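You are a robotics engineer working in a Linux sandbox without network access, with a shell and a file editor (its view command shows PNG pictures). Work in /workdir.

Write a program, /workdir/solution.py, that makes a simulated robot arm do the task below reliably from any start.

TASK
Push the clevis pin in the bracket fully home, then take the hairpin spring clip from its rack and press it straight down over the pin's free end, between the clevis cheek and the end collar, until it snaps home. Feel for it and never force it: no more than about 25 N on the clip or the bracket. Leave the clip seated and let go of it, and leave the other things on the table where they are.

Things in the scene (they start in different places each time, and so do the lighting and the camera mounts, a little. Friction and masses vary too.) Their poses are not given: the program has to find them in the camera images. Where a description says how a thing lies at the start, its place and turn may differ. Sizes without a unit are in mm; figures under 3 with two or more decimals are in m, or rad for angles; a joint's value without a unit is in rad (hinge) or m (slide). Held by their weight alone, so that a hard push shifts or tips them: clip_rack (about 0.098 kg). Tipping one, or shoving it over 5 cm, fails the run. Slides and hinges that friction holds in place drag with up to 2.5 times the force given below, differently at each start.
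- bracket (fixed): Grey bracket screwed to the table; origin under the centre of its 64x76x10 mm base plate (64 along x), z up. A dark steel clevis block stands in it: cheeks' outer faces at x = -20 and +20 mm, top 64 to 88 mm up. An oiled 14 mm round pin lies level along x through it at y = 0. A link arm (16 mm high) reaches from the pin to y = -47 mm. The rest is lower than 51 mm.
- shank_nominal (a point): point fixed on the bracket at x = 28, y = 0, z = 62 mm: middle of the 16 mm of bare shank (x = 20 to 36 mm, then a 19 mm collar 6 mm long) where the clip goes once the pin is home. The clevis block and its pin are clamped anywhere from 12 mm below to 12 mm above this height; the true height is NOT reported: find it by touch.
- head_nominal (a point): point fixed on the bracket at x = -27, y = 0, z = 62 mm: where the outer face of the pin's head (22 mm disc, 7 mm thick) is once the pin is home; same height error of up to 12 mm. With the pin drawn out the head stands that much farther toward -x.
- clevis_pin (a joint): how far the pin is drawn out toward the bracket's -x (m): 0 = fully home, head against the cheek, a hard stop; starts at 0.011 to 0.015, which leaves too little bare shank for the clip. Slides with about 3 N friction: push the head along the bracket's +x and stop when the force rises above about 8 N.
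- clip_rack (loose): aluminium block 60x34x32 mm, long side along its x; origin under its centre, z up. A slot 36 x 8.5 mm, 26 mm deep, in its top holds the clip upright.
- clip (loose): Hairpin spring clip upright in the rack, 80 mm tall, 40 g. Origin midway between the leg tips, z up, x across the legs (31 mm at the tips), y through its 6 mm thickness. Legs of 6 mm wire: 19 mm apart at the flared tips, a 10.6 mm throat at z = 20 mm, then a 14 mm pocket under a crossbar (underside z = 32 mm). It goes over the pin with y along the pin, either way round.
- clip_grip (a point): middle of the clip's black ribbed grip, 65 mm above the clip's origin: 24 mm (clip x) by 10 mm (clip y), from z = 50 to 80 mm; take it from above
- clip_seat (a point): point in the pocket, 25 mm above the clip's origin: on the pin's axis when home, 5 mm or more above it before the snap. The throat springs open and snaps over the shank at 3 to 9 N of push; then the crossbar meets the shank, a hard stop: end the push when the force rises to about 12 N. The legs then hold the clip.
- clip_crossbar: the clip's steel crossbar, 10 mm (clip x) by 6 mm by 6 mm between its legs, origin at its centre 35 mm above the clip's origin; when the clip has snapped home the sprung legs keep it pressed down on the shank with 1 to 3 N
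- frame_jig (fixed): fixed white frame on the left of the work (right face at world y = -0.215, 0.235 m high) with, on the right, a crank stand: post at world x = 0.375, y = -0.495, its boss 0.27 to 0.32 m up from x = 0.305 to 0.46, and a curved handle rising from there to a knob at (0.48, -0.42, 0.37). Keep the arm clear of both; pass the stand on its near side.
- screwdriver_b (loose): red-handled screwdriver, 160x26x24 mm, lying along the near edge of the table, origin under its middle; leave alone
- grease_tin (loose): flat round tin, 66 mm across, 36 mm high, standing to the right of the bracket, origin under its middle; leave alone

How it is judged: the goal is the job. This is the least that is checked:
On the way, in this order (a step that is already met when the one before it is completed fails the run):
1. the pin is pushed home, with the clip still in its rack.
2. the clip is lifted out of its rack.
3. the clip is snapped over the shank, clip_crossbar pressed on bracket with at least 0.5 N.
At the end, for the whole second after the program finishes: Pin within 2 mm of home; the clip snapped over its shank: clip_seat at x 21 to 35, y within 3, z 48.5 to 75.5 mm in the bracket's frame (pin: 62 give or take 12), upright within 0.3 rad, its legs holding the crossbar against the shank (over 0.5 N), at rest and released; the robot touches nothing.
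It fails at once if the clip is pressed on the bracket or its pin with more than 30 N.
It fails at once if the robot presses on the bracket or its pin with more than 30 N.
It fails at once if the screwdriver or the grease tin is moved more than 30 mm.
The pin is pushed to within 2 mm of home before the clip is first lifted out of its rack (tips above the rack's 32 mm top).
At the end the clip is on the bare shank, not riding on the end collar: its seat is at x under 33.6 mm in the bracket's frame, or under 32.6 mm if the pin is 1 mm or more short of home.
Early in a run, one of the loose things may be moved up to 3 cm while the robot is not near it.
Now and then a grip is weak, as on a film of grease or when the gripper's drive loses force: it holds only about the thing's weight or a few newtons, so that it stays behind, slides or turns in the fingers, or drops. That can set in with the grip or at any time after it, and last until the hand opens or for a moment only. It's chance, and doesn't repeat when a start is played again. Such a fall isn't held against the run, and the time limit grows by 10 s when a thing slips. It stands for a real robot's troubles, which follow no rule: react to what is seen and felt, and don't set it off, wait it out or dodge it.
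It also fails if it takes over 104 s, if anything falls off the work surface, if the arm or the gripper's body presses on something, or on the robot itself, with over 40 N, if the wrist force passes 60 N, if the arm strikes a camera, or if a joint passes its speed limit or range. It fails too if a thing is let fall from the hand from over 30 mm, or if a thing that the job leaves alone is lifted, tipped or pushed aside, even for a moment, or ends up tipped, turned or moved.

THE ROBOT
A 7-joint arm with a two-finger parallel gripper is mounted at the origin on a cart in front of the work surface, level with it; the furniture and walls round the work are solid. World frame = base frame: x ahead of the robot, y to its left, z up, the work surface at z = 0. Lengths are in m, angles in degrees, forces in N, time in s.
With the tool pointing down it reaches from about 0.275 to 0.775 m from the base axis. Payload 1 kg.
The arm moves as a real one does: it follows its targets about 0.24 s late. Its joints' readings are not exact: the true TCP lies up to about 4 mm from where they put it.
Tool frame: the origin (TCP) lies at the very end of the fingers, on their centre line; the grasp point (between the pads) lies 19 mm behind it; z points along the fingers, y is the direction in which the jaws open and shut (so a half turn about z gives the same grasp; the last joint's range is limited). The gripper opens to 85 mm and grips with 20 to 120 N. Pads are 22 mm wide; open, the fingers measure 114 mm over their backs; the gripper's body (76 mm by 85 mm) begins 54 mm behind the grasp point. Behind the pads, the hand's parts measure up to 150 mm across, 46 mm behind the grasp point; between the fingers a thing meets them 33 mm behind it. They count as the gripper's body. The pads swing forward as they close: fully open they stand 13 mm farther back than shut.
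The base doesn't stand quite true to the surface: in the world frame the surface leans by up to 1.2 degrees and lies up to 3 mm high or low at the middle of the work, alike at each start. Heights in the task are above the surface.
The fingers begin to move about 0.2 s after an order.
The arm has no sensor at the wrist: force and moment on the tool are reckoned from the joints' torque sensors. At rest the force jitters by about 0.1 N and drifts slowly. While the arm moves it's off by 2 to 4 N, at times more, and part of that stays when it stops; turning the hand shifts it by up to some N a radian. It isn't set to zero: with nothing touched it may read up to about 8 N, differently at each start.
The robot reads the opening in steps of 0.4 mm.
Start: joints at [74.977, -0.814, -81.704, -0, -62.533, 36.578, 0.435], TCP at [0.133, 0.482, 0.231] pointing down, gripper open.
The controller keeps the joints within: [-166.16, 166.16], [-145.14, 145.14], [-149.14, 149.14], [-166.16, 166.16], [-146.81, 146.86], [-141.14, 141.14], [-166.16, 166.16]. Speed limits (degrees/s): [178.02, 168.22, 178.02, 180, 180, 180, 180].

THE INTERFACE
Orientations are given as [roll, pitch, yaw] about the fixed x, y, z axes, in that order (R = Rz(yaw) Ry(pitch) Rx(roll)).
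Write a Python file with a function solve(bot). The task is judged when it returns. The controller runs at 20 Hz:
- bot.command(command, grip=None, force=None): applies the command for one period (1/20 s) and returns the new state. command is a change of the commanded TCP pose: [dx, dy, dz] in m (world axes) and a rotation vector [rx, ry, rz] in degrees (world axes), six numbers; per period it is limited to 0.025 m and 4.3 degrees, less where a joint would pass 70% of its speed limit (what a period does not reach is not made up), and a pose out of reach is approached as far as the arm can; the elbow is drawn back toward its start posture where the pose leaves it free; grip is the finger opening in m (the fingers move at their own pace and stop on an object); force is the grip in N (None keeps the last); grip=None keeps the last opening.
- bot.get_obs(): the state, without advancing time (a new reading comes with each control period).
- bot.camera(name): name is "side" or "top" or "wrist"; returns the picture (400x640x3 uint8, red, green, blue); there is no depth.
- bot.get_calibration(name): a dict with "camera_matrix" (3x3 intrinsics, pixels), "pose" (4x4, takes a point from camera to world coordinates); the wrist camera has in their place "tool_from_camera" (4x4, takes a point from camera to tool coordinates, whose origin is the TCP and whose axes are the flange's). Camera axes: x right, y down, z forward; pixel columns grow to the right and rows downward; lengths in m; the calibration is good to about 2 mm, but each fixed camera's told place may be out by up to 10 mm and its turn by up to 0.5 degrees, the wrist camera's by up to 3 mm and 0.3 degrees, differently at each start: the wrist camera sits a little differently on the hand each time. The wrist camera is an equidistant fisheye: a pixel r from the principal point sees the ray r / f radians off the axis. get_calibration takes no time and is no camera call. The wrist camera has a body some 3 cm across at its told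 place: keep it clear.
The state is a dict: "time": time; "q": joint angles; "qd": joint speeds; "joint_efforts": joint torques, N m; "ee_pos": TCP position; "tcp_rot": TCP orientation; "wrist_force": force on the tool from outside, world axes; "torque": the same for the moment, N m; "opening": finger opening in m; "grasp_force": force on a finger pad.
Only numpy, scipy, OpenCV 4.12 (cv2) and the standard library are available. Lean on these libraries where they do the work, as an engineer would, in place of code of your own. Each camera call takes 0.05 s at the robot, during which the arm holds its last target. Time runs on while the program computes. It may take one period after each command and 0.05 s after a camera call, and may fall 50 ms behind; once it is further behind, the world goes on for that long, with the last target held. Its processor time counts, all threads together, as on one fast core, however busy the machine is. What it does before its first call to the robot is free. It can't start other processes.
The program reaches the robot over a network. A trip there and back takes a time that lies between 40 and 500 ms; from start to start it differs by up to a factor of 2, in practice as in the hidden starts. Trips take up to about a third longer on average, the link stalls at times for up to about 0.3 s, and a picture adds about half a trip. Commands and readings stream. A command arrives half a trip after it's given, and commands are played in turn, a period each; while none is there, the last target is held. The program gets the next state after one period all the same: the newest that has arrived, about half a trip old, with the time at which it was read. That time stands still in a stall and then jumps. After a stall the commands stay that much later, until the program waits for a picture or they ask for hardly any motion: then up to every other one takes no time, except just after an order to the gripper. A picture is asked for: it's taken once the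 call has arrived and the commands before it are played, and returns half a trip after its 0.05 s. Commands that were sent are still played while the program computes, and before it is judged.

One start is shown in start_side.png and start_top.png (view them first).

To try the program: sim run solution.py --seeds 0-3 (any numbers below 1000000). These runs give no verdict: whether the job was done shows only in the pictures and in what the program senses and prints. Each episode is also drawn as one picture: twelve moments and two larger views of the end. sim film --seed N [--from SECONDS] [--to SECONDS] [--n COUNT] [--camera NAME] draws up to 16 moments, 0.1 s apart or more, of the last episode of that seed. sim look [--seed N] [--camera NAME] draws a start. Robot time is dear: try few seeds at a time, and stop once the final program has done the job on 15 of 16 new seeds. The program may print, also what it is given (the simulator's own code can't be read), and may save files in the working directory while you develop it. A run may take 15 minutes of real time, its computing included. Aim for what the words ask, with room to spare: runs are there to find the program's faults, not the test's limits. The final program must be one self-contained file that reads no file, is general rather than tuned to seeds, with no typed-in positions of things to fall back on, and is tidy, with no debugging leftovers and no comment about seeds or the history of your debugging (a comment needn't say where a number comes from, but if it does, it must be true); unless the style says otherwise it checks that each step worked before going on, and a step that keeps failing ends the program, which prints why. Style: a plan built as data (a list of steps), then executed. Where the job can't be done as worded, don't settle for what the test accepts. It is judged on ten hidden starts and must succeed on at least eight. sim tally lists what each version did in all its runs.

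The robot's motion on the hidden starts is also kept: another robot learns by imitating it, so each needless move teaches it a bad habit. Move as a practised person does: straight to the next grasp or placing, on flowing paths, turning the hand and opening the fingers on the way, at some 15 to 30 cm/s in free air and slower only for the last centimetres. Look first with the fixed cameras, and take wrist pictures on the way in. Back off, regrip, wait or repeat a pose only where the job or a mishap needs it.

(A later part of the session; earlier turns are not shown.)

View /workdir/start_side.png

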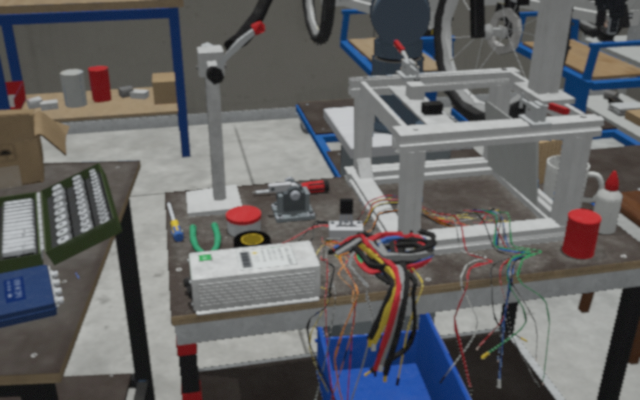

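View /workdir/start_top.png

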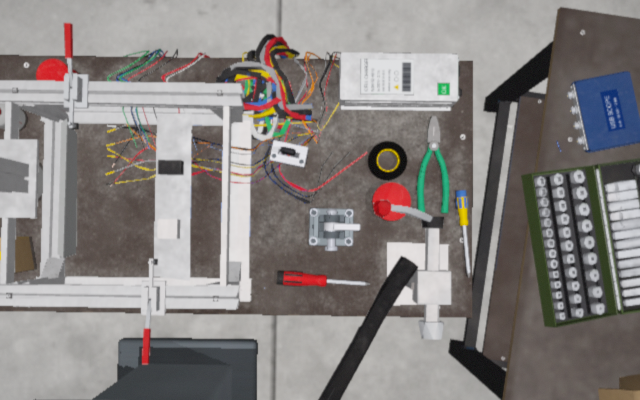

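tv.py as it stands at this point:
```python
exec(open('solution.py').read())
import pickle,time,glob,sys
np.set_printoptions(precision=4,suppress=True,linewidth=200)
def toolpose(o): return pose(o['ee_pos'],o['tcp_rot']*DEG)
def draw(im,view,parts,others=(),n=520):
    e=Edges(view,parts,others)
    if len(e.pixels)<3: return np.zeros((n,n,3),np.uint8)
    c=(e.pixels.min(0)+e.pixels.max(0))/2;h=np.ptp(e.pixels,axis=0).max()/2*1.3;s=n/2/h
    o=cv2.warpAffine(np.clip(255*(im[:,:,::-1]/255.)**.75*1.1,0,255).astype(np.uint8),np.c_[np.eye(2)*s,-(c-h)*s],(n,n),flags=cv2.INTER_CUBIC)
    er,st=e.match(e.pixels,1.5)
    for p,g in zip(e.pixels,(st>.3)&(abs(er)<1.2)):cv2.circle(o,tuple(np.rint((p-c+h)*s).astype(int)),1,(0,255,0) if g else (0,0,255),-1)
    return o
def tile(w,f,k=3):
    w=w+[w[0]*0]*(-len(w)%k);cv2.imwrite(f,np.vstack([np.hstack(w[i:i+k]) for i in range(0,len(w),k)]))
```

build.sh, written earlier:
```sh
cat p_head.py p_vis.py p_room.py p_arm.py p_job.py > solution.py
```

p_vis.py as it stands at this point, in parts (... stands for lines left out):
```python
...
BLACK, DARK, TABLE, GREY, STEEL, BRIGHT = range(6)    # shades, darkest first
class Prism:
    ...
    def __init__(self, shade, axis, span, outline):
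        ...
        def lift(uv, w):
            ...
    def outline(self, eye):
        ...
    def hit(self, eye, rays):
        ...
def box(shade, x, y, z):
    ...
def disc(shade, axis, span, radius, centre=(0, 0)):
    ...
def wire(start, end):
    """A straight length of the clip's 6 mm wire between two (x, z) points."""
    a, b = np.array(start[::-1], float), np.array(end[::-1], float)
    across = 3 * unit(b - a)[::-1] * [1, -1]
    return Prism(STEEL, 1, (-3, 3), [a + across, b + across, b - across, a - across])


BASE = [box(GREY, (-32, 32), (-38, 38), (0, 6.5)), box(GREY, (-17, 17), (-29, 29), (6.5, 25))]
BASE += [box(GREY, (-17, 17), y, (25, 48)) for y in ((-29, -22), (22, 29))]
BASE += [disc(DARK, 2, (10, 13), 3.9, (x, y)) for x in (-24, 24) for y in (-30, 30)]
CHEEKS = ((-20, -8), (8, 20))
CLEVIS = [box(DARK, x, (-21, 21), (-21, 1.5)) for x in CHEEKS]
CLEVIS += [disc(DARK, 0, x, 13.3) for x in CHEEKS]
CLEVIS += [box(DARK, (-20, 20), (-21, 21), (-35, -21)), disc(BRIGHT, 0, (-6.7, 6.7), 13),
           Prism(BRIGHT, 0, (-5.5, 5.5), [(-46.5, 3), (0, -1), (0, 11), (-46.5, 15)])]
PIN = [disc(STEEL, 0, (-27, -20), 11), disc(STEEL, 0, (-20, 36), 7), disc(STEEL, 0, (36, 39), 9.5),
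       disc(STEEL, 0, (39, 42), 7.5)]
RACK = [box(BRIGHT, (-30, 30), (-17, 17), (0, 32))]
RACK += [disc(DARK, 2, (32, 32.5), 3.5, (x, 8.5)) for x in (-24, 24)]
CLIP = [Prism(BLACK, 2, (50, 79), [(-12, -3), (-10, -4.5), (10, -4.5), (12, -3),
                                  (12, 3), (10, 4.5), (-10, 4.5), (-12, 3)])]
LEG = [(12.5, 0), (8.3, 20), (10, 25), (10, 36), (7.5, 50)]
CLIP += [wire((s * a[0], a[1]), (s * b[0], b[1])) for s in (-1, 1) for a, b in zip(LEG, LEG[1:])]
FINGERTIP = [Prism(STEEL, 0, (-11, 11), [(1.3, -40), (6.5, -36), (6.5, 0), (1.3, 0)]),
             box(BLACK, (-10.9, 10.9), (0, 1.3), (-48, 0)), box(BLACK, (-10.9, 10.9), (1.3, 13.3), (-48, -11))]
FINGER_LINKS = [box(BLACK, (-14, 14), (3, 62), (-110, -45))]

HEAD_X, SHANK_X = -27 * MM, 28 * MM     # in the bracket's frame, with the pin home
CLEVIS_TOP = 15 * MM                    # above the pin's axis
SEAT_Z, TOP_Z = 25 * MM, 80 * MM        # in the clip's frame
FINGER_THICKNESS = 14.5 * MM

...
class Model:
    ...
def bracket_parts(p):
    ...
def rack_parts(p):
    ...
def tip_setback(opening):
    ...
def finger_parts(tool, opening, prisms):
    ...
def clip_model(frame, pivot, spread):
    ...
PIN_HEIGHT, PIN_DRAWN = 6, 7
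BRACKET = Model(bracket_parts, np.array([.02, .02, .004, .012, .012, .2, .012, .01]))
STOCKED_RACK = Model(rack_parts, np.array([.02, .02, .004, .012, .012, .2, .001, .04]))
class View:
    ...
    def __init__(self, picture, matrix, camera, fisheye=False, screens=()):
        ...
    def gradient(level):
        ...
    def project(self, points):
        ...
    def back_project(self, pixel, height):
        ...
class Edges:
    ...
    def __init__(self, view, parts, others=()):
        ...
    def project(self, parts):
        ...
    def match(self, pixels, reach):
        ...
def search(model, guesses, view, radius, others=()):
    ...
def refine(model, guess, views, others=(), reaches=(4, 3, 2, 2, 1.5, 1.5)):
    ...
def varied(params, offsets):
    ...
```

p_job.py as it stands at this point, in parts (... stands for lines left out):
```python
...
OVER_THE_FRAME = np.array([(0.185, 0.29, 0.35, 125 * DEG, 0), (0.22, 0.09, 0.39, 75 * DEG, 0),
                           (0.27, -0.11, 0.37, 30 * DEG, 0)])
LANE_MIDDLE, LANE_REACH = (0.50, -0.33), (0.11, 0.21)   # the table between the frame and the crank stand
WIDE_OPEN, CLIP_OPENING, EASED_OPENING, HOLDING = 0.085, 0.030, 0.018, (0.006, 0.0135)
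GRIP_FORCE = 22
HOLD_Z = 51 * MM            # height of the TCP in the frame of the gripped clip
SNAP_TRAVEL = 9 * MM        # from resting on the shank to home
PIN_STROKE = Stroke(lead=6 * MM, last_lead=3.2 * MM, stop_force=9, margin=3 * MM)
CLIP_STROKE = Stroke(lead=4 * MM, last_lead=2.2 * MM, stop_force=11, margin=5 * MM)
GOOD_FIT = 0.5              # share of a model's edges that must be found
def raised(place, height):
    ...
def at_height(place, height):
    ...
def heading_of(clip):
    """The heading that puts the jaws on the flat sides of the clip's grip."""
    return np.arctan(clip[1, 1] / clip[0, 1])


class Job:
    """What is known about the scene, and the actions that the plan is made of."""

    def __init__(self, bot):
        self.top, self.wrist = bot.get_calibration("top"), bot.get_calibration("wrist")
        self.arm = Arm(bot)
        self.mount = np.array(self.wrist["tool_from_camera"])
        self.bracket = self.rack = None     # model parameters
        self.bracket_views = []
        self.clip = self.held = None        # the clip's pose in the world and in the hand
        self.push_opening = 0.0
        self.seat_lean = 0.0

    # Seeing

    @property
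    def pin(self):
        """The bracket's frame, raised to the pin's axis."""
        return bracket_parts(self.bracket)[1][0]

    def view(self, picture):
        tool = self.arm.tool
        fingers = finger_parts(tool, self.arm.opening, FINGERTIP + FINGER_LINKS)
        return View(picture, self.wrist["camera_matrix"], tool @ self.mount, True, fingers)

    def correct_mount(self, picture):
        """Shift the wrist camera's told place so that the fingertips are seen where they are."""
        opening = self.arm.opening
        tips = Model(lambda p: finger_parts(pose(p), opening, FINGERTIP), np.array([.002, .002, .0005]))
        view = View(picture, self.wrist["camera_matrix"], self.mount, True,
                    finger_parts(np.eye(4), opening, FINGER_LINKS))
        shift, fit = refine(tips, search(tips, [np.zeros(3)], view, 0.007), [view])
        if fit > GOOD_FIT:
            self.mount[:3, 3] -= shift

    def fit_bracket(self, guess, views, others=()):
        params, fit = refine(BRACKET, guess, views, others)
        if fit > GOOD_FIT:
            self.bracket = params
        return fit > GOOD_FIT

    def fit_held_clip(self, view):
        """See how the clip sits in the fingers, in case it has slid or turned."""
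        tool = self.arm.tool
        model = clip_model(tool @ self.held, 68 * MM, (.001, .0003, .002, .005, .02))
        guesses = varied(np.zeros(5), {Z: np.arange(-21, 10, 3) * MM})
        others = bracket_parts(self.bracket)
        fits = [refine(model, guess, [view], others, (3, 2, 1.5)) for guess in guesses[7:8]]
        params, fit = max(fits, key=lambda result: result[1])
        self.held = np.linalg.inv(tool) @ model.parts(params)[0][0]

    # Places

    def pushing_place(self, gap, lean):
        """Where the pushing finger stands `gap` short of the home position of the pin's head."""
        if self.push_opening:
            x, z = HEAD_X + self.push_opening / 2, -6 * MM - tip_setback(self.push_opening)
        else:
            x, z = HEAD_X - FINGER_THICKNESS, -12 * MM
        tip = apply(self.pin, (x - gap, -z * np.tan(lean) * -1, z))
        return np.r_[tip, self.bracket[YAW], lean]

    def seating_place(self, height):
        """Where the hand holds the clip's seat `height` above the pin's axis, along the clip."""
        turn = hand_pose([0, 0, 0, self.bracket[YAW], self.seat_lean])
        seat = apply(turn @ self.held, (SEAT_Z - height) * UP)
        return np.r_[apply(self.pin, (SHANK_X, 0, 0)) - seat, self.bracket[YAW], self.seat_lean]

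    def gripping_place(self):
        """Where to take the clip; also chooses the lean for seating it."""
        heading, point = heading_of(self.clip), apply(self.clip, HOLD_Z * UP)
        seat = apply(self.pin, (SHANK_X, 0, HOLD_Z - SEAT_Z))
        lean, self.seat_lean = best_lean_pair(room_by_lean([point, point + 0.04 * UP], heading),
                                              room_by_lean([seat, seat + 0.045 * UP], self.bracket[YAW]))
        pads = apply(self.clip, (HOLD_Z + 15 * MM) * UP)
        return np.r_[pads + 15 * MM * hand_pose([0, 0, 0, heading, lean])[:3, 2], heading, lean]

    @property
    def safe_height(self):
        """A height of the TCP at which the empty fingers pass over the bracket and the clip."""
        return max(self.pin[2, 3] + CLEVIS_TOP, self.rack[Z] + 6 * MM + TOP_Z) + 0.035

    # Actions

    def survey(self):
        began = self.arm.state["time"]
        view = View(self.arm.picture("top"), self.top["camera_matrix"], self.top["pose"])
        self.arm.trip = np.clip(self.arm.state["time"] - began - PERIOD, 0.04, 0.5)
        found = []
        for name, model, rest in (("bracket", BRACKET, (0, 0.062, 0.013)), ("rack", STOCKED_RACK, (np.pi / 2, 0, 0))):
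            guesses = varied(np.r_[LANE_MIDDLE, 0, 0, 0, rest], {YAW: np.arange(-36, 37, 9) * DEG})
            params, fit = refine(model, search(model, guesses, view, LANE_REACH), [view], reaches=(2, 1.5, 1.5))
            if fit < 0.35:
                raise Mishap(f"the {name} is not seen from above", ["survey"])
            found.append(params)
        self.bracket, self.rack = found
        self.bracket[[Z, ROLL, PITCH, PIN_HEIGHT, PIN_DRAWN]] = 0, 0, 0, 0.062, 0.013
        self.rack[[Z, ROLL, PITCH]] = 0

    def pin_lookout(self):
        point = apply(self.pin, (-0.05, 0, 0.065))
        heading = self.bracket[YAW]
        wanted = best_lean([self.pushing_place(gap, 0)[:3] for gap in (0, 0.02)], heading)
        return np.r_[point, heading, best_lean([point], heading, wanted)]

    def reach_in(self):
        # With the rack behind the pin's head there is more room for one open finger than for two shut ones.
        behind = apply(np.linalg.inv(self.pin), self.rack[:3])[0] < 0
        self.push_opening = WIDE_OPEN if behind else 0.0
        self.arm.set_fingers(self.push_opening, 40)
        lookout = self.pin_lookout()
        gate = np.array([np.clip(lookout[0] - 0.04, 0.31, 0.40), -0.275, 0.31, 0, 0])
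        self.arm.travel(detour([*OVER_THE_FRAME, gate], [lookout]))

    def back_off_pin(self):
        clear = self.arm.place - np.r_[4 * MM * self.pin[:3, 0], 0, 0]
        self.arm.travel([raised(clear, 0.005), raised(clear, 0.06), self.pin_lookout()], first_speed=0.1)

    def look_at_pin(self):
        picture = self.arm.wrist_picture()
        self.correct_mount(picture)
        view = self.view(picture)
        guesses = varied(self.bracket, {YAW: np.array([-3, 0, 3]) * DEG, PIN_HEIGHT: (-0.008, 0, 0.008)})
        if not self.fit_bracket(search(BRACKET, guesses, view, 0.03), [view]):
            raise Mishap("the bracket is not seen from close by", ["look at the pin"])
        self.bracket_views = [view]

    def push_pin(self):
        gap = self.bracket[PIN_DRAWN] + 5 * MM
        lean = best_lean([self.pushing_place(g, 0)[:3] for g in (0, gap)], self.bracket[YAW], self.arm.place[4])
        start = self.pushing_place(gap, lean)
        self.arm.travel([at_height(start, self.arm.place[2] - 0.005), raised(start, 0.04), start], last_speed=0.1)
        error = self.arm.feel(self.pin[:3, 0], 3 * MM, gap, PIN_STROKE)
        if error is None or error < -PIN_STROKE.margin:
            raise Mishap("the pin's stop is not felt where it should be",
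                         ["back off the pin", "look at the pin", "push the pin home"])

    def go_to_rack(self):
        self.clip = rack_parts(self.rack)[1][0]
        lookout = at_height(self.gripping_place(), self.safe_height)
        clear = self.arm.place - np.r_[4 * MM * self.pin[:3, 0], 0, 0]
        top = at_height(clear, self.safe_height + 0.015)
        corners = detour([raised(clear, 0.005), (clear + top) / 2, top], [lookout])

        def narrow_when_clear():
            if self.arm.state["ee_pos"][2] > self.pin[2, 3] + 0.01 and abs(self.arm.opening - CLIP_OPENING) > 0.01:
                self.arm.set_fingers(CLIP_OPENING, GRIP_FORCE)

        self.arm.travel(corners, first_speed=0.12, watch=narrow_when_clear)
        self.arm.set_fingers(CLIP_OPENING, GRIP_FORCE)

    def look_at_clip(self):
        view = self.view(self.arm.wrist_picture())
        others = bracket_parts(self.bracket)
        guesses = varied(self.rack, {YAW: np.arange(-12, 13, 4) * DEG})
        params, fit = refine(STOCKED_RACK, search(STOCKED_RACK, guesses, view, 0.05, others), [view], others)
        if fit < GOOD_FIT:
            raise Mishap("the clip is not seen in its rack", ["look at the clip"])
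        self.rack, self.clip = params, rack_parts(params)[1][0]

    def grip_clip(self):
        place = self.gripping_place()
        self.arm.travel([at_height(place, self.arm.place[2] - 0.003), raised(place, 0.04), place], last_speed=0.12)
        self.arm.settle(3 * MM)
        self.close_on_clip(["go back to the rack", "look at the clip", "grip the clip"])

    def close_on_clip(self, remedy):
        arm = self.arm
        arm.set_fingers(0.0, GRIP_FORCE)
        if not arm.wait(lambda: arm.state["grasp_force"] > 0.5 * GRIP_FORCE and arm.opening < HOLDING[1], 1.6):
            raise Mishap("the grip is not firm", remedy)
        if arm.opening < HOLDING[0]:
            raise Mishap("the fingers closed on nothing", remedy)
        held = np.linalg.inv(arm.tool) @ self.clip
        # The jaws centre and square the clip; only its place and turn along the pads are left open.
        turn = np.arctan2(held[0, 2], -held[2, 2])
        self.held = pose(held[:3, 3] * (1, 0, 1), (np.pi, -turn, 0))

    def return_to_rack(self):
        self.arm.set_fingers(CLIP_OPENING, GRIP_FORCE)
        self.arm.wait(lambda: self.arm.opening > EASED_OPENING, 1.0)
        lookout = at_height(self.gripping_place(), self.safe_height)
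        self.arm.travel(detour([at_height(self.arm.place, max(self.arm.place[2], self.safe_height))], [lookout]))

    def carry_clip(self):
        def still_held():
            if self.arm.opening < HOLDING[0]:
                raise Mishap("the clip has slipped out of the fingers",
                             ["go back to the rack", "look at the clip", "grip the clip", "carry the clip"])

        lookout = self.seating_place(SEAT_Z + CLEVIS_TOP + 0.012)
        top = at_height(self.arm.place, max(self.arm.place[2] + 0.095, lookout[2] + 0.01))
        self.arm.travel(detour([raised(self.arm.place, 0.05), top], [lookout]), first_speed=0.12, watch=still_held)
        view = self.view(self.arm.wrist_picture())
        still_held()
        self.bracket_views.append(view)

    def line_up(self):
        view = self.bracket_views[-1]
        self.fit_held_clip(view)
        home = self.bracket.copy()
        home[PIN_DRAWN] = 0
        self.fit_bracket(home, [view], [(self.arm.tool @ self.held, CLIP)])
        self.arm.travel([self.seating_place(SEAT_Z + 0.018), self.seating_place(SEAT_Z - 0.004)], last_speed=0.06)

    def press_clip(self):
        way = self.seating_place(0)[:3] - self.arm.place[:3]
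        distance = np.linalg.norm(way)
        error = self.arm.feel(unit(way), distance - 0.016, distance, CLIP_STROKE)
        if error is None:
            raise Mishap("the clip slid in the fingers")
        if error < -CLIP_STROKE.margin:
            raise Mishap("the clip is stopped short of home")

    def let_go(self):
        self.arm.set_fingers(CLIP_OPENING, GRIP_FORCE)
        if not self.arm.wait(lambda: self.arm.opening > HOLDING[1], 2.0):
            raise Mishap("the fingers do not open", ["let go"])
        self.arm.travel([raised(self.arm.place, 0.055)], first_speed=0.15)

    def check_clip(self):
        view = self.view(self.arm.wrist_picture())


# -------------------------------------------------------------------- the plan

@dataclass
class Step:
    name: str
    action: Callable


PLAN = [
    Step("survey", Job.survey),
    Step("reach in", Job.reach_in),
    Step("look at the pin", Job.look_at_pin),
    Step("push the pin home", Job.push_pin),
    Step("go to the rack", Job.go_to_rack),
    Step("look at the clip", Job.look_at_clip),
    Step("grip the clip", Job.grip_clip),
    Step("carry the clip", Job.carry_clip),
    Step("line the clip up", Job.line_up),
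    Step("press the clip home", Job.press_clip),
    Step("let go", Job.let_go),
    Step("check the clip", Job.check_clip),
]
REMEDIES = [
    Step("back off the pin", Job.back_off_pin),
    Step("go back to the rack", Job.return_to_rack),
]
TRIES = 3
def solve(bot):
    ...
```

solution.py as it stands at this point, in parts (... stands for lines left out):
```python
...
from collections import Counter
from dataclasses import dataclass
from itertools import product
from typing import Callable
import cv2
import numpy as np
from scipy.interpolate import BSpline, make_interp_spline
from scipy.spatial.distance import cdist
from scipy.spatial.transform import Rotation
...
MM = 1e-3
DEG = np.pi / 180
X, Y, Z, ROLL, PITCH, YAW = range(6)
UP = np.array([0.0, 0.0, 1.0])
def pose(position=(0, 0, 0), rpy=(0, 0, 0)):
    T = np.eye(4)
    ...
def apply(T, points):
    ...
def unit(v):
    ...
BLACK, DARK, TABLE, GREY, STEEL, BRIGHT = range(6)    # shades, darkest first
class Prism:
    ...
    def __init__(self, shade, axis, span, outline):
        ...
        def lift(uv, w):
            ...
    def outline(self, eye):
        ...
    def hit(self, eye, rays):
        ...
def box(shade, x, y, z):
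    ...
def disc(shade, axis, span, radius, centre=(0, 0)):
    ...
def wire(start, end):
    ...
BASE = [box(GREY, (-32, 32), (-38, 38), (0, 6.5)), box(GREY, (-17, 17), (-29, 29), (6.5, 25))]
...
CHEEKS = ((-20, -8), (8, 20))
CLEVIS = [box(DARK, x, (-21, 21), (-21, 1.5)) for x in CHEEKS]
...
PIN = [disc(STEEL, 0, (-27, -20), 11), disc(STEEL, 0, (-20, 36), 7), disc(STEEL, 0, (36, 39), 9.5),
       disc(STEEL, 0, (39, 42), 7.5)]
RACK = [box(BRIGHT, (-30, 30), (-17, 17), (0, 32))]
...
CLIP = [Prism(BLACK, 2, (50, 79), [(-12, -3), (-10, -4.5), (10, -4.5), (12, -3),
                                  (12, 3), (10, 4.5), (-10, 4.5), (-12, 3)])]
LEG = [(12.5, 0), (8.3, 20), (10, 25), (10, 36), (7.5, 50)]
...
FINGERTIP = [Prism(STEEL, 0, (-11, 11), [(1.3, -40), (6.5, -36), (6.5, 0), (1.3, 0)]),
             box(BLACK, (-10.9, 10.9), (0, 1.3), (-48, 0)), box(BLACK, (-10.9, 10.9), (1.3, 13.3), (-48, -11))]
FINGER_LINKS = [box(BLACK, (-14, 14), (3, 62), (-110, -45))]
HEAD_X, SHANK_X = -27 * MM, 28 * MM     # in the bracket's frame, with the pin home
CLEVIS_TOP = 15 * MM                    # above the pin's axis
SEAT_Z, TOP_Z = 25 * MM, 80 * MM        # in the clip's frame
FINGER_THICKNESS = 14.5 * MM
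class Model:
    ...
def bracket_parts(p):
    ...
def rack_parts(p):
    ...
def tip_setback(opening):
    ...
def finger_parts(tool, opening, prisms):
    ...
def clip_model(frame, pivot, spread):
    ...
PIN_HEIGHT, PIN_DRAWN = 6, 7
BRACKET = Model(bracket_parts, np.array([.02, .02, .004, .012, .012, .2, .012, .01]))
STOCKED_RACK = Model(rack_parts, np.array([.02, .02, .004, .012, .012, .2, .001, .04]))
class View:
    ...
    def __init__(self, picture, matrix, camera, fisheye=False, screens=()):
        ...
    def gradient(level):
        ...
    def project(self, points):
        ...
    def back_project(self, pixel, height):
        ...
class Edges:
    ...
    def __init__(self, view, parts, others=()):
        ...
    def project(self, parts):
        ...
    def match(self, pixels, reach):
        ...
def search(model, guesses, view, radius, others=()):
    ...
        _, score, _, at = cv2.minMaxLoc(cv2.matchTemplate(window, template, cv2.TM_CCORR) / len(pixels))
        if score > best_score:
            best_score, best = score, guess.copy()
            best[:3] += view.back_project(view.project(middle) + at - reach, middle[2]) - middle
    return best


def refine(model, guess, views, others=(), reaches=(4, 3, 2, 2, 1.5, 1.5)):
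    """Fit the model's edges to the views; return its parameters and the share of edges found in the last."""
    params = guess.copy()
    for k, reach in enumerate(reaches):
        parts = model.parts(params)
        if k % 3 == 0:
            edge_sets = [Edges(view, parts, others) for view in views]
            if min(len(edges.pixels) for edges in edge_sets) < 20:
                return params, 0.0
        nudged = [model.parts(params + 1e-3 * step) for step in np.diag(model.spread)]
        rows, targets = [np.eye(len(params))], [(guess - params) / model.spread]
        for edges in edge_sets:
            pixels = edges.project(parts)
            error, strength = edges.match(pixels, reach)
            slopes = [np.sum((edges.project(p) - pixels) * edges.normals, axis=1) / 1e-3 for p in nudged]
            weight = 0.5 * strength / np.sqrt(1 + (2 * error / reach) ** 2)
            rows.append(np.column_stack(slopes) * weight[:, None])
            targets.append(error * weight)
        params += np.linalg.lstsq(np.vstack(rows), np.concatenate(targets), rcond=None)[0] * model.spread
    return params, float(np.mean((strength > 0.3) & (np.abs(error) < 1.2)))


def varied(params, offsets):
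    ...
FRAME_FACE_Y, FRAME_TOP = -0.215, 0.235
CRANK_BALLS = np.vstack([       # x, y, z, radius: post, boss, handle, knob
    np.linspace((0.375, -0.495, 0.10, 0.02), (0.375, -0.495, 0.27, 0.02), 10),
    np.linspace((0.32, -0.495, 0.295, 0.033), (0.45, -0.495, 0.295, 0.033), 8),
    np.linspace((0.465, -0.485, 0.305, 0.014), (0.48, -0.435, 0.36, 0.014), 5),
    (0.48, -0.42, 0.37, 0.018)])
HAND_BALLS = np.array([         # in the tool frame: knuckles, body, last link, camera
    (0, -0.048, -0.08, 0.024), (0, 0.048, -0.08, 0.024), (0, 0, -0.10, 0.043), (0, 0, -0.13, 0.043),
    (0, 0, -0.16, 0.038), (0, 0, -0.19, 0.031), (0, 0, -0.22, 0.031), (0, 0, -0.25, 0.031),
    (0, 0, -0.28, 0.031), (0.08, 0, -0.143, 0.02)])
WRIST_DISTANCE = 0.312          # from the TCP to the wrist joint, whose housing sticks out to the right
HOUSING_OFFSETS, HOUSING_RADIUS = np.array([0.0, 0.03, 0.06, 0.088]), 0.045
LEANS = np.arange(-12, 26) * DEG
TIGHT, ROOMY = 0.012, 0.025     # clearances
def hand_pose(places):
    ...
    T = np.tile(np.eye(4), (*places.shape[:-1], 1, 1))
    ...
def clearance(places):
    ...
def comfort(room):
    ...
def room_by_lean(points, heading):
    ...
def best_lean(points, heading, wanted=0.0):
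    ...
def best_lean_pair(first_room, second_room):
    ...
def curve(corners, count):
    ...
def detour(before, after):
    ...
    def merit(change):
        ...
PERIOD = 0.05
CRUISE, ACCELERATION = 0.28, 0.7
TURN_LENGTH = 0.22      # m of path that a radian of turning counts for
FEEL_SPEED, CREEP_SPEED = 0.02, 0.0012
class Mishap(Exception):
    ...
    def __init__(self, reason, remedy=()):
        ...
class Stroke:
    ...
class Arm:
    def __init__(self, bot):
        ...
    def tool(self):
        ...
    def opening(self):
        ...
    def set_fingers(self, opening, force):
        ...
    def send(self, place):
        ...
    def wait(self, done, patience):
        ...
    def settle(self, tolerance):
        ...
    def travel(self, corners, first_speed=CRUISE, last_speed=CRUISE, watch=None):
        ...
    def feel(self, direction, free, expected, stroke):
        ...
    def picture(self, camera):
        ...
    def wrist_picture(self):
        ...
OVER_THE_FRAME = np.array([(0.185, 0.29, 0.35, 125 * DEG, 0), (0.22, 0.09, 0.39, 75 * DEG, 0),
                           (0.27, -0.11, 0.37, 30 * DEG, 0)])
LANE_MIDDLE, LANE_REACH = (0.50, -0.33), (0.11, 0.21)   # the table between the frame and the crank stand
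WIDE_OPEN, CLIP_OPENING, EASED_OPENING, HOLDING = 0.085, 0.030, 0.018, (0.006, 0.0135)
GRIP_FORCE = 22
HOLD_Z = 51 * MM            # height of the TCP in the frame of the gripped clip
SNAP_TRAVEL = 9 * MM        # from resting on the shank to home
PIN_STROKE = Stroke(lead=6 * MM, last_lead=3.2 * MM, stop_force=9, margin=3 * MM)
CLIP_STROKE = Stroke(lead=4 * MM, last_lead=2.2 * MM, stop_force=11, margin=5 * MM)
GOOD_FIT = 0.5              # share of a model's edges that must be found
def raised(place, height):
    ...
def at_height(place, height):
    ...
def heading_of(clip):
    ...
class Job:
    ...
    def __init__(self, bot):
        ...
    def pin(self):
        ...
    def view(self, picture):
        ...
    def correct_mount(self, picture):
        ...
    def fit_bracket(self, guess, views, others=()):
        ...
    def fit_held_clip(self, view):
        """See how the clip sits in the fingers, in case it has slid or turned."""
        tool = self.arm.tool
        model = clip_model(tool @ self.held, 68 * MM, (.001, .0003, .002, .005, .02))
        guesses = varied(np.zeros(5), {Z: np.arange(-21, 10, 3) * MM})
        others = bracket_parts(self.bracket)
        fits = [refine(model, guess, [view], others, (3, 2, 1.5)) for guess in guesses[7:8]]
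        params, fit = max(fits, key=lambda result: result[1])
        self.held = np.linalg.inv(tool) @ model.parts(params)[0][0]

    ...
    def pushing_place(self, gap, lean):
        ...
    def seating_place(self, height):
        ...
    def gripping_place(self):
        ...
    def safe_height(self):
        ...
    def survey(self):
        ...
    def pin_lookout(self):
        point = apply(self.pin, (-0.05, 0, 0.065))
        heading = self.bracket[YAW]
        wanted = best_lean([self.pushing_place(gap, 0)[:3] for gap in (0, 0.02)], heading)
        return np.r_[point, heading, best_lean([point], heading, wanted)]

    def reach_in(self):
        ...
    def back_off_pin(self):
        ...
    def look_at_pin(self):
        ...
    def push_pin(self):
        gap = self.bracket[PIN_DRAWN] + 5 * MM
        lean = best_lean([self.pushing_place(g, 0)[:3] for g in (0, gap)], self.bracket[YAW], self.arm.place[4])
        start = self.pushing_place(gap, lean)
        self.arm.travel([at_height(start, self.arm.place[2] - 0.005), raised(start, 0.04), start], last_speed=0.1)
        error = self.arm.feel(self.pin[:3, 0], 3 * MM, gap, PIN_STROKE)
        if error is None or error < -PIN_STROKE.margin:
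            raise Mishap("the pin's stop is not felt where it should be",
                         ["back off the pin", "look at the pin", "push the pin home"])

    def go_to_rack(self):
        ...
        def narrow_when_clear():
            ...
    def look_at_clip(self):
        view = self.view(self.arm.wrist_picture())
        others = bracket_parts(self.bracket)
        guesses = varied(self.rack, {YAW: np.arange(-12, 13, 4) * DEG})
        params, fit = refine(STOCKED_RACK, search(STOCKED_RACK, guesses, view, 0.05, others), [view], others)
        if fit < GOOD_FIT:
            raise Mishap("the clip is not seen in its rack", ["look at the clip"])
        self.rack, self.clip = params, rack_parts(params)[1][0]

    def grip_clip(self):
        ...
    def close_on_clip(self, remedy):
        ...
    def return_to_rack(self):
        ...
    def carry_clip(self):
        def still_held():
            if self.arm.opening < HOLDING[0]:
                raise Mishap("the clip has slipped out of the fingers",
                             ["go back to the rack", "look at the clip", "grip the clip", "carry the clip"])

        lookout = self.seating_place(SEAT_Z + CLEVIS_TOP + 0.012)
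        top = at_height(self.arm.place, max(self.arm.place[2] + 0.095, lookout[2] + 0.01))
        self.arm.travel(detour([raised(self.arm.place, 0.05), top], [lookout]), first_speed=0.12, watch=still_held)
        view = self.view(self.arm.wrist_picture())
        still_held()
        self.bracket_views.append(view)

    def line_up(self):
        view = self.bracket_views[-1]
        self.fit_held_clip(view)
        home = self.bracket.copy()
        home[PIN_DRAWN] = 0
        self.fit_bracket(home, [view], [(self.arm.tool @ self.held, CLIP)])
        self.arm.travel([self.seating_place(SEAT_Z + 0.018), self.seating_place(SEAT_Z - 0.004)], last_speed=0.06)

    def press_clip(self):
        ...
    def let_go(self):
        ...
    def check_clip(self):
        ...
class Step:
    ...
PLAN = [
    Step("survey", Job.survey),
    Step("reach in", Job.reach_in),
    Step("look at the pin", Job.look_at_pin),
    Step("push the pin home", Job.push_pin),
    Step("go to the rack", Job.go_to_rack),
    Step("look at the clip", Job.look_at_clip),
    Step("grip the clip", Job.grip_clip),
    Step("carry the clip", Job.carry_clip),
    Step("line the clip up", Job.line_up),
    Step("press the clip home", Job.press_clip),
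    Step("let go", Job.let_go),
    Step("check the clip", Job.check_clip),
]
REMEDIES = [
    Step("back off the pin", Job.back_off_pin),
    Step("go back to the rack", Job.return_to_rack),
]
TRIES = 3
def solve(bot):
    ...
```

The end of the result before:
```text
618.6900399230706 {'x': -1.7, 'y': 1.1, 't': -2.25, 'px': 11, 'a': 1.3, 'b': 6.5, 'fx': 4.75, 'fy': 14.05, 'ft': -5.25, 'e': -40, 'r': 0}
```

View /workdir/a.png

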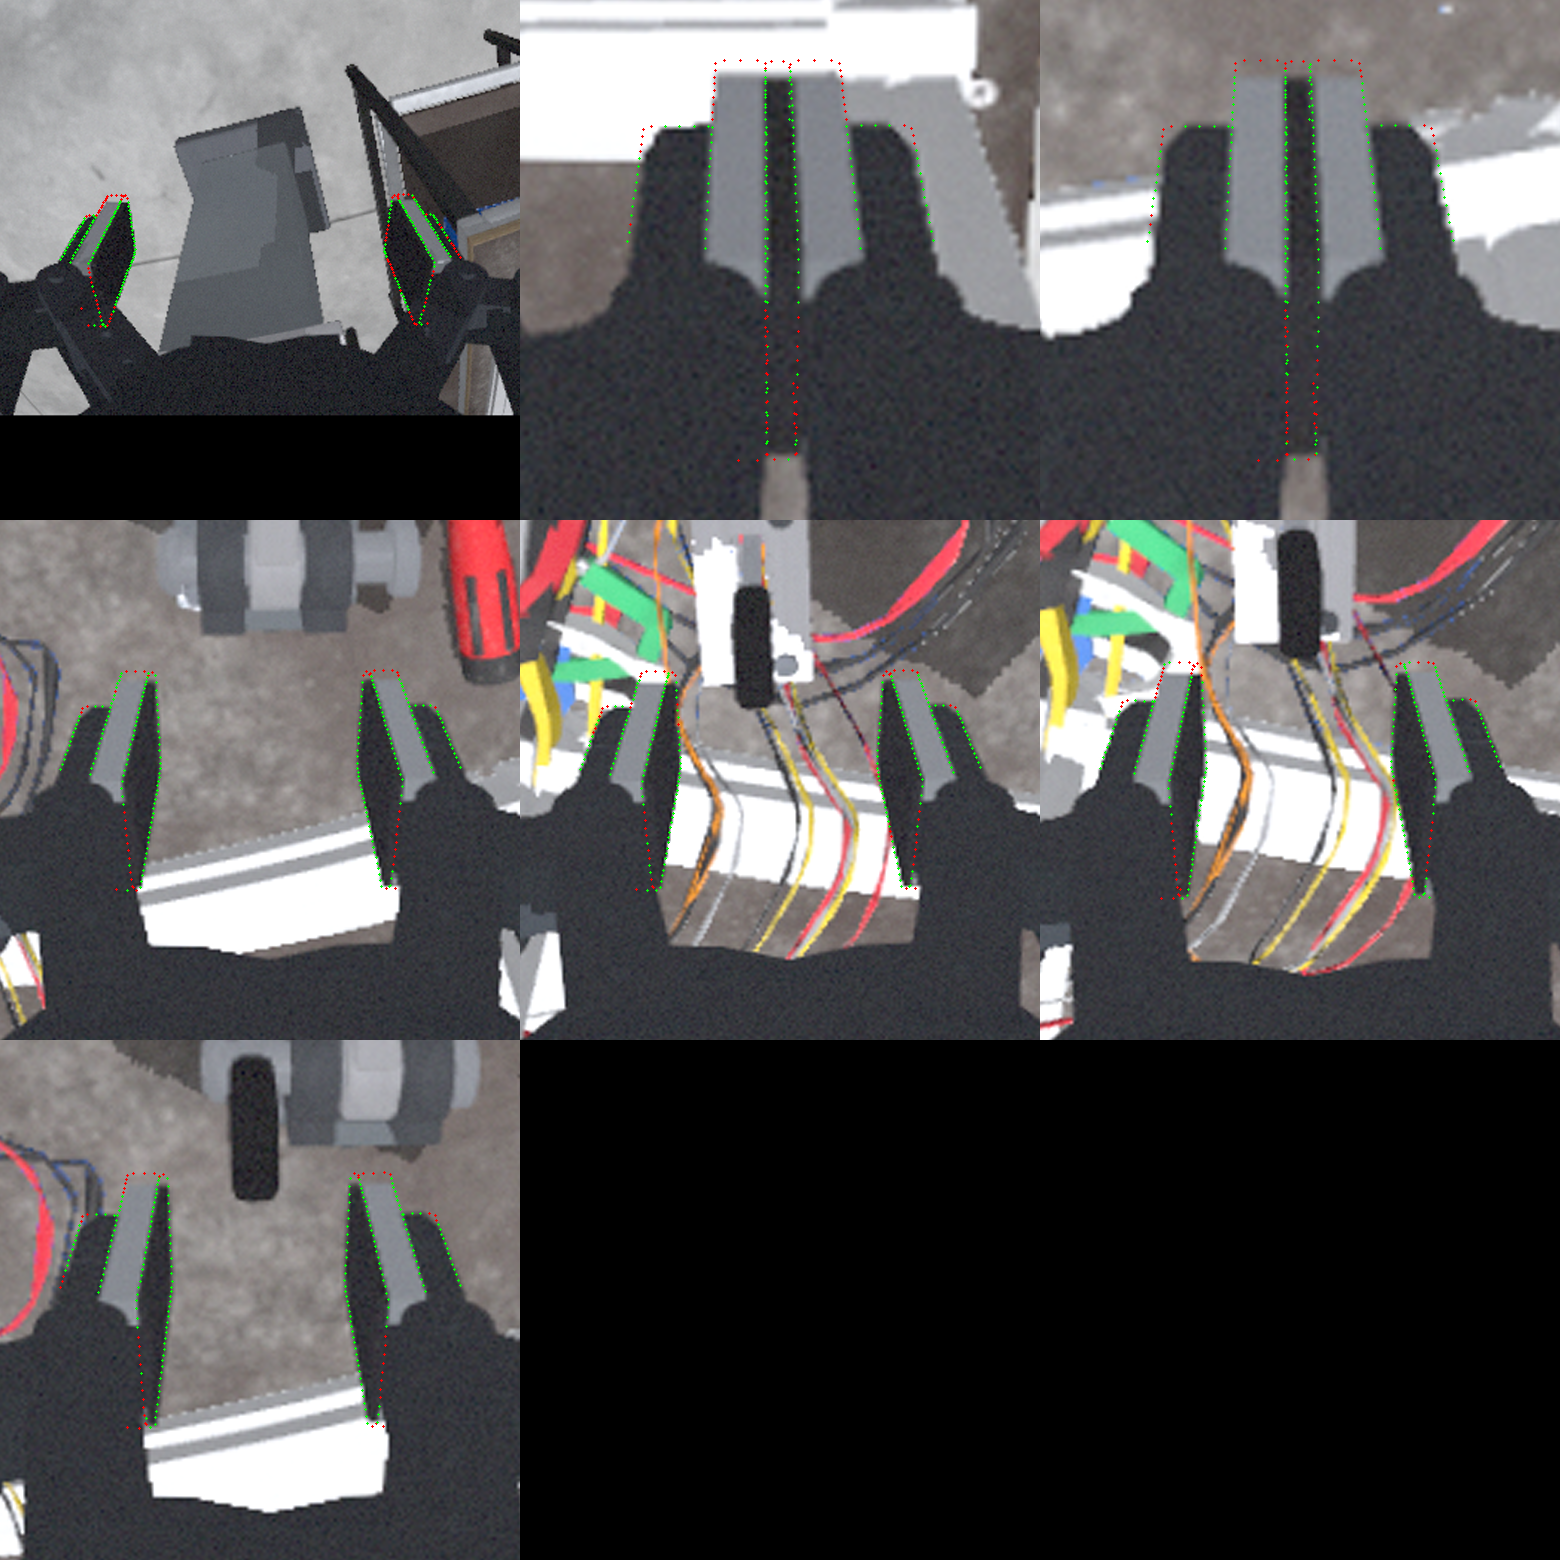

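```bash
cd /workdir; python3 - <<'E'
s=open('p_vis.py').read()
a=s.index('FINGERTIP = [');b=s.index('FINGER_LINKS =')
s=s[:a]+'''PAD = [(-37.5, -11), (-3, -11), (0, -9.5), (0, 9.5), (-3, 11), (-37.5, 11)]
FINGERTIP = [Prism(BLACK, 1, (0, 1.3), PAD), Prism(STEEL, 1, (1.3, 6.5), PAD),
             box(BLACK, (-4.8, 4.8), (6.5, 14), (-46, -3))]
'''+s[b:]
s=s.replace("(3, 62), (-110, -45)","(2, 62), (-110, -43)")
open('p_vis.py','w').write(s)
s=open('p_job.py').read()
s=s.replace("np.array([.002, .002, .0005])","np.array([.002, .002, .001])")
s=s.replace('''        if self.push_opening:
            x, z = HEAD_X + self.push_opening / 2, -6 * MM - tip_setback(self.push_opening)
        else:
            x, z = HEAD_X - FINGER_THICKNESS, -12 * MM
        tip = apply(self.pin, (x - gap, -z * np.tan(lean) * -1, z))
        return np.r_[tip, self.bracket[YAW], lean]
''','''        if self.push_opening:
            x, depth = HEAD_X + self.push_opening / 2, 7 * MM + tip_setback(self.push_opening)
        else:
            x, depth = HEAD_X - FINGER_THICKNESS, 13 * MM
        tip = apply(self.pin, (x - gap, -depth * np.sin(lean), -depth * np.cos(lean)))
        return np.r_[tip, self.bracket[YAW], lean]
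''')
open('p_job.py','w').write(s)
E
sh build.sh
cat > off.py <<'E'
from tv import *
import tv
class Bot:
    def __init__(s):
        s.c=np.r_[.133,.482,.231,164.5*DEG,0];s.a=s.c.copy();s.b=s.c.copy();s.t=0;s.log=[];s.op=.085;s.name=''
    def get_calibration(s,n):return {'tool_from_camera':np.eye(4)}
    def get_obs(s):
        return dict(time=s.t,ee_pos=s.b[:3].copy(),tcp_rot=Rotation.from_matrix(hand_pose(s.b)[:3,:3]).as_euler('xyz',degrees=True),wrist_force=np.zeros(3),opening=s.op,grasp_force=25)
def send(arm,place):
    s=arm.bot;d=np.abs(place-s.c);assert np.linalg.norm(d[:3])<.02 and np.linalg.norm(d[3:])<4.2*DEG,d
    s.c=np.array(place);arm.place=s.c.copy()
    if arm.order:s.op=arm.order['grip'] or (.0095 if 'grip' in s.name else 0)
    arm.order={}
    for _ in range(5):s.a+=(s.c-s.a)*.087;s.b+=(s.a-s.b)*.087
    s.t+=.05;s.log.append((s.name,s.b.copy()));arm.state=s.get_obs()
Arm.send=send
def feel(arm,d,free,exp,st):
    p=arm.place.copy()
    for u in np.linspace(0,exp,50):arm.send(p+np.r_[d*u,0,0])
    arm.settle(.0005);return 0
Arm.feel=feel;Arm.wrist_picture=lambda a:a.settle(.0006);Job.view=lambda j,p:None;Job.fit_held_clip=lambda j,v:None;Job.fit_bracket=lambda *a:True
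Job.look_at_pin=lambda j:j.arm.settle(.0006)
def lc(j):j.arm.settle(.0006);j.clip=rack_parts(j.rack)[1][0]
Job.look_at_clip=lc;Job.check_clip=lambda j:None
rng=np.random.default_rng(0);T=[];paths=[]
for s,(bx,by,ba,rx,ry,ra) in enumerate(np.load('d/layouts.npy')+[-.004,.004,0,-.004,.004,0]):
    bot=Bot();j=Job(bot);j.arm.trip=.05;j.bracket=np.array([bx,by,0,0,0,ba*DEG,rng.uniform(.05,.074),.013]);j.rack=np.array([rx,ry,0,0,0,(ra+90)*DEG,0,0]);j.bracket_views=[None]
    t0=time.time()
    for st in PLAN[1:]:
        bot.name=st.name;getattr(Job,st.action.__name__)(j)
    N=np.array([n for n,_ in bot.log]);P=np.array([p for _,p in bot.log]);c=clearance(P);c[(P[:,1]>-.2)]=1;paths.append(P)
    o={n[:9]:round(c[N==n].min()*1e3) for n in dict.fromkeys(N)}
    H=hand_pose(P);C=H@j.held;I=np.linalg.inv(j.pin)
    m=N=='carry the clip';tips=C[m][:,:3,3];lift=np.linalg.norm(tips[tips[:,2]<.034,:2]-[rx,ry],axis=1).max()
    q=apply(I,tips);ov=(abs(q[:,0])<.05)&(abs(q[:,1]+.015)<.055);over=q[ov,2].min()-.015
    q=apply(I,P[N=='go to the rack',:3]);m2=q[:,2]<.016+(-.013 if j.push_opening else 0);back=(q[m2,0].max()-q[0,0])
    q=apply(I,P[N=='push the pin home',:3]);k=np.argmax(q[:,2]<.012-(.013 if j.push_opening else 0));ent=q[k,0]-j.pushing_place(0,0)[0]*0-apply(I,j.pushing_place(.018,0)[:3])[0]
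    T.append([c.min(),lift,over,back,abs(ent),bot.t])
    if c.min()<.012:print(s,o,round(j.seat_lean/DEG))
T=np.array(T);print(T.min(0),T.max(0),{n:(N==n).sum()*.05 for n in dict.fromkeys(N)})
im=np.full((900,1500,3),255,np.uint8)
for k,P in enumerate(paths[:8]):
    col=tuple(int(v) for v in rng.integers(0,220,3))
    for f in(lambda p:(800-p[:,0]*1100+100,560-p[:,2]*1300),lambda p:(1000-p[:,1]*900+100,850-p[:,0]*1100)):
        for u,v in zip(*f(P)):cv2.circle(im,(int(u),int(v)),1,col,-1)
cv2.imwrite('a.png',im)
E
python3 off.py
```

View /workdir/a.png

```text
2 {'reach in': 42, 'look at t': 19, 'push the ': 33, 'go to the': 25, 'grip the ': 16, 'carry the': 16, 'line the ': 28, 'press the': 12, 'let go': 12} 12
8 {'reach in': 41, 'look at t': 14, 'push the ': 41, 'go to the': 18, 'grip the ': 12, 'carry the': 12, 'line the ': 32, 'press the': 30, 'let go': 29} 1
22 {'reach in': 26, 'look at t': 37, 'push the ': 25, 'go to the': 25, 'grip the ': 12, 'carry the': 12, 'line the ': 24, 'press the': 19, 'let go': 19} 3
47 {'reach in': 26, 'look at t': 31, 'push the ': 23, 'go to the': 25, 'grip the ': 9, 'carry the': 9, 'line the ': 25, 'press the': 20, 'let go': 20} 10
63 {'reach in': 31, 'look at t': 12, 'push the ': 28, 'go to the': 21, 'grip the ': 11, 'carry the': 11, 'line the ': 28, 'press the': 13, 'let go': 13} 8
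74 {'reach in': 27, 'look at t': 29, 'push the ': 25, 'go to the': 25, 'grip the ': 11, 'carry the': 11, 'line the ': 17, 'press the': 15, 'let go': 15} 3
[ 0.0085  0.      0.0118  0.      0.0002 17.45  ] [ 0.0299  0.      0.0122  0.      0.0003 18.55  ] {np.str_('reach in'): np.float64(5.15), np.str_('look at the pin'): np.float64(0.45), np.str_('push the pin home'): np.float64(3.75), np.str_('go to the rack'): np.float64(1.55), np.str_('look at the clip'): np.float64(0.4), np.str_('grip the clip'): np.float64(0.9500000000000001), np.str_('carry the clip'): np.float64(2.0), np.str_('line the clip up'): np.float64(0.65), np.str_('press the clip home'): np.float64(2.6500000000000004), np.str_('let go'): np.float64(0.65)}
```

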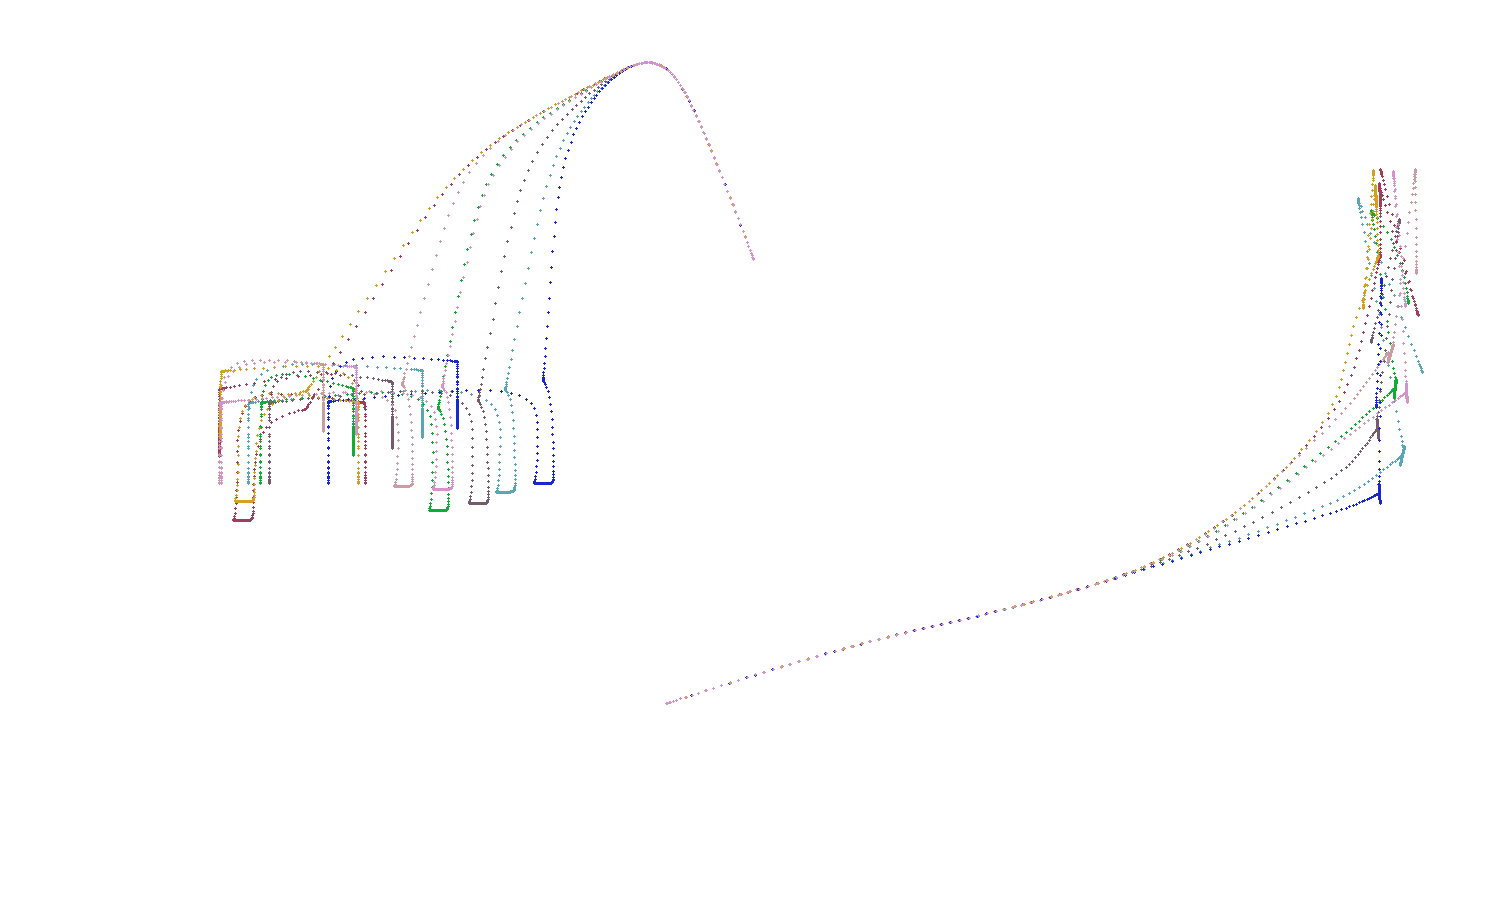

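```bash
cd /workdir; python3 - <<'E'
s=open('p_job.py').read()
s=s.replace('''        fits = [refine(model, guess, [view], others, (3, 2, 1.5)) for guess in guesses[7:8]]
        params, fit = max(fits, key=lambda result: result[1])
''','''        params, fit = refine(model, search(model, guesses, view, 0, others), [view], others, (3, 2, 1.5))
''').replace("np.arange(-21, 10, 3) * MM","np.arange(-20, 9, 4) * MM")
s=s.replace("point = apply(self.pin, (-0.05, 0, 0.065))","point = apply(self.pin, (-0.04 if self.push_opening else -0.06, 0, 0.065))")
s=s.replace("last_speed=0.1)\n        error","last_speed=0.1)\n        self.arm.settle(4 * MM)\n        error")
s=s.replace('''        self.fit_bracket(home, [view], [(self.arm.tool @ self.held, CLIP)])
''','''        self.fit_bracket(home, [view], [(self.arm.tool @ self.held, CLIP)])
''')
s=s.replace('''        view = self.view(self.arm.wrist_picture())


''','''        view = self.view(self.arm.wrist_picture())
        model = clip_model(self.pin @ pose((SHANK_X, 0, -SEAT_Z), (0, 0, np.pi / 2)), SEAT_Z, (.0005, .003, .002, .03, .1))
        others = bracket_parts(self.bracket)
        params, fit = refine(model, np.zeros(5), [view], others)


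''')
open('p_job.py','w').write(s)

# one pin position per view
s=open('p_vis.py').read()
s=s.replace('''def refine(model, guess, views''','''def refine(model, guess, views''')
open('p_vis.py','w').write(s)
E
cat > dev.py <<'E'

import pickle,time as _t
np.set_printoptions(precision=1,suppress=True,linewidth=220)
_solve,_refine,_feel=solve,refine,Arm.feel
D=dict(log=[],pics=[],fits=[],step='')
def refine(model,guess,views,others=(),*a,**k):
    p,f=_refine(model,guess,views,others,*a,**k)
    D['fits'].append((D['step'],len(D['pics'])-1,p,f,[(T,[(q.normals,) for q in []]) for T,_ in model.parts(p)]))
    print('  fit',D['step'],p*1e3,round(f,2));return p,f
def feel(a,d,free,exp,st):
    t=a.state['time'];k=len(D['log']);r=_feel(a,d,free,exp,st);D.setdefault('feels',[]).append((k,len(D['log']),d,exp))
    print('  feel',None if r is None else round(r*1e3,1),'t',round(t,1),round(a.state['time'],1),'lean',round(a.place[4]/DEG),'trip',round(a.trip,2));return r
Arm.feel=feel
class Proxy:
    def __init__(s,b):s.b=b
    def __getattr__(s,n):return getattr(s.b,n)
    def command(s,*a,**k):
        o=s.b.command(*a,**k);D['log'].append((D['step'],a[0],k,o));return o
    def camera(s,n):
        im=s.b.camera(n);D['pics'].append((D['step'],n,im,s.b.get_obs()));return im
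def wrap(st):
    f=st.action
    def g(job):
        D['step']=st.name
        try:f(job)
        finally:D.setdefault('jobs',[]).append((st.name,{k:np.copy(v) for k,v in vars(job).items() if isinstance(v,(np.ndarray,float))}))
    st.action=g
for st in PLAN+REMEDIES:wrap(st)
def solve(bot):
    D['c']={n:bot.get_calibration(n) for n in('top','side','wrist')};f=f'd/run_{_t.time_ns()//10**9%10**6}_{_t.time_ns()%1000}.pkl';print(f)
    try:_solve(Proxy(bot))
    finally:pickle.dump(D,open(f,'wb'))
E
cat > run.sh <<'E'
sh build.sh; cat solution.py dev.py > _dev.py; sim run _dev.py --seeds $1
E
sh run.sh 1-3
```

```text
seed 1: ran (29.54 s, 0.64 s of it while the program computed)
  peaks (forces smoothed over 0.04 s; joint_speed as a share of its limit): {'wrist_N': 13.02, 'joint_speed': 0.3}
  printed:
    d/run_217867_309.pkl
      fit survey [ 424.9 -294.3   -0.4    5.   -10.2  124.1   67.2   12.4] 0.87
      fit survey [ 565.7 -322.1   -0.2   -2.6   -3.5 1123.9   -0.1  -13.5] 0.98
      fit look at the pin [-2.5 -1.8 -0.3] 0.85
      fit look at the pin [ 434.  -303.4    0.2    9.1   -4.7  133.    54.1   12.8] 0.68
      feel -0.7 t 8.3 12.7 lean 0 trip 0.33
      fit look at the clip [ 573.3 -331.9    3.3    0.7   -2.3 1129.5   -0.1   -2.5] 0.82
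      fit line the clip up [ -0.1  -0.1 -20.   -0.9   0.9] 0.24
      fit line the clip up [ 432.8 -303.6    1.5   18.9  -12.8  126.1   55.4   -0.2] 0.75
      feel None t 21.5 27.9 lean 8 trip 0.33
    Stopped at 'press the clip home': the clip slid in the fingers.
seed 2: ran (26.57 s, 0.57 s of it while the program computed)
  peaks (forces smoothed over 0.04 s; joint_speed as a share of its limit): {'wrist_N': 14.49, 'joint_speed': 0.28}
  printed:
    d/run_217867_74.pkl
      fit survey [ 476.7 -336.2    1.1   -0.8   -4.1 -153.4   61.2   14.7] 0.88
      fit survey [ 587.6 -299.6    0.4   -9.1   -1.8 1788.4   -0.3  -25.5] 0.99
      fit look at the pin [-3.3  0.6  0.2] 0.74
      fit look at the pin [ 470.4 -336.2    0.4    2.2    3.5 -142.9   67.    14.4] 0.73
      feel -0.3 t 8.1 11.1 lean 0 trip 0.25
      fit look at the clip [ 579.  -299.2    3.4   -3.1   -0.3 1790.9   -0.2   -7.6] 0.87
      fit line the clip up [ -0.3   0.  -19.7   0.1   1.3] 0.16
      fit line the clip up [ 469.  -336.4    0.9   17.4   -3.7 -148.6   71.1   -0.4] 0.75
      feel None t 18.9 25.0 lean 11 trip 0.25
    Stopped at 'press the clip home': the clip slid in the fingers.
seed 3: ran (25.87 s, 0.62 s of it while the program computed)
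  peaks (forces smoothed over 0.04 s; joint_speed as a share of its limit): {'wrist_N': 13.13, 'joint_speed': 0.28}
  printed:
    d/run_217866_475.pkl
      fit survey [ 588.8 -321.2   -0.3    0.7   -1.8   53.2   62.5   11.4] 0.9
      fit survey [ 484.9 -362.4    1.3    2.3   -1.8 1614.8   -0.3  -16.9] 1.0
      fit look at the pin [-0.3  0.3 -1.3] 0.73
      fit look at the pin [ 589.6 -309.3    2.8    6.3   -9.4   50.6   67.2   12.3] 0.79
      feel -0.7 t 8.5 11.0 lean 8 trip 0.25
      fit look at the clip [ 486.1 -351.3    1.8   -2.    -3.  1620.6   -0.4   -8.8] 0.9
      fit line the clip up [ -0.1  -0.1 -19.8  -1.9  -0.4] 0.36
      fit line the clip up [ 589.5 -309.1    2.6   14.5  -14.9   46.7   68.7   -0.6] 0.81
      feel None t 19.0 24.3 lean 14 trip 0.25
    Stopped at 'press the clip home': the clip slid in the fingers.
seed 1 drawn, picture: /workdir/pics/film_10_1.png
seed 2 drawn, picture: /workdir/pics/film_10_2.png
seed 3 drawn, picture: /workdir/pics/film_10_3.png
3 run
```

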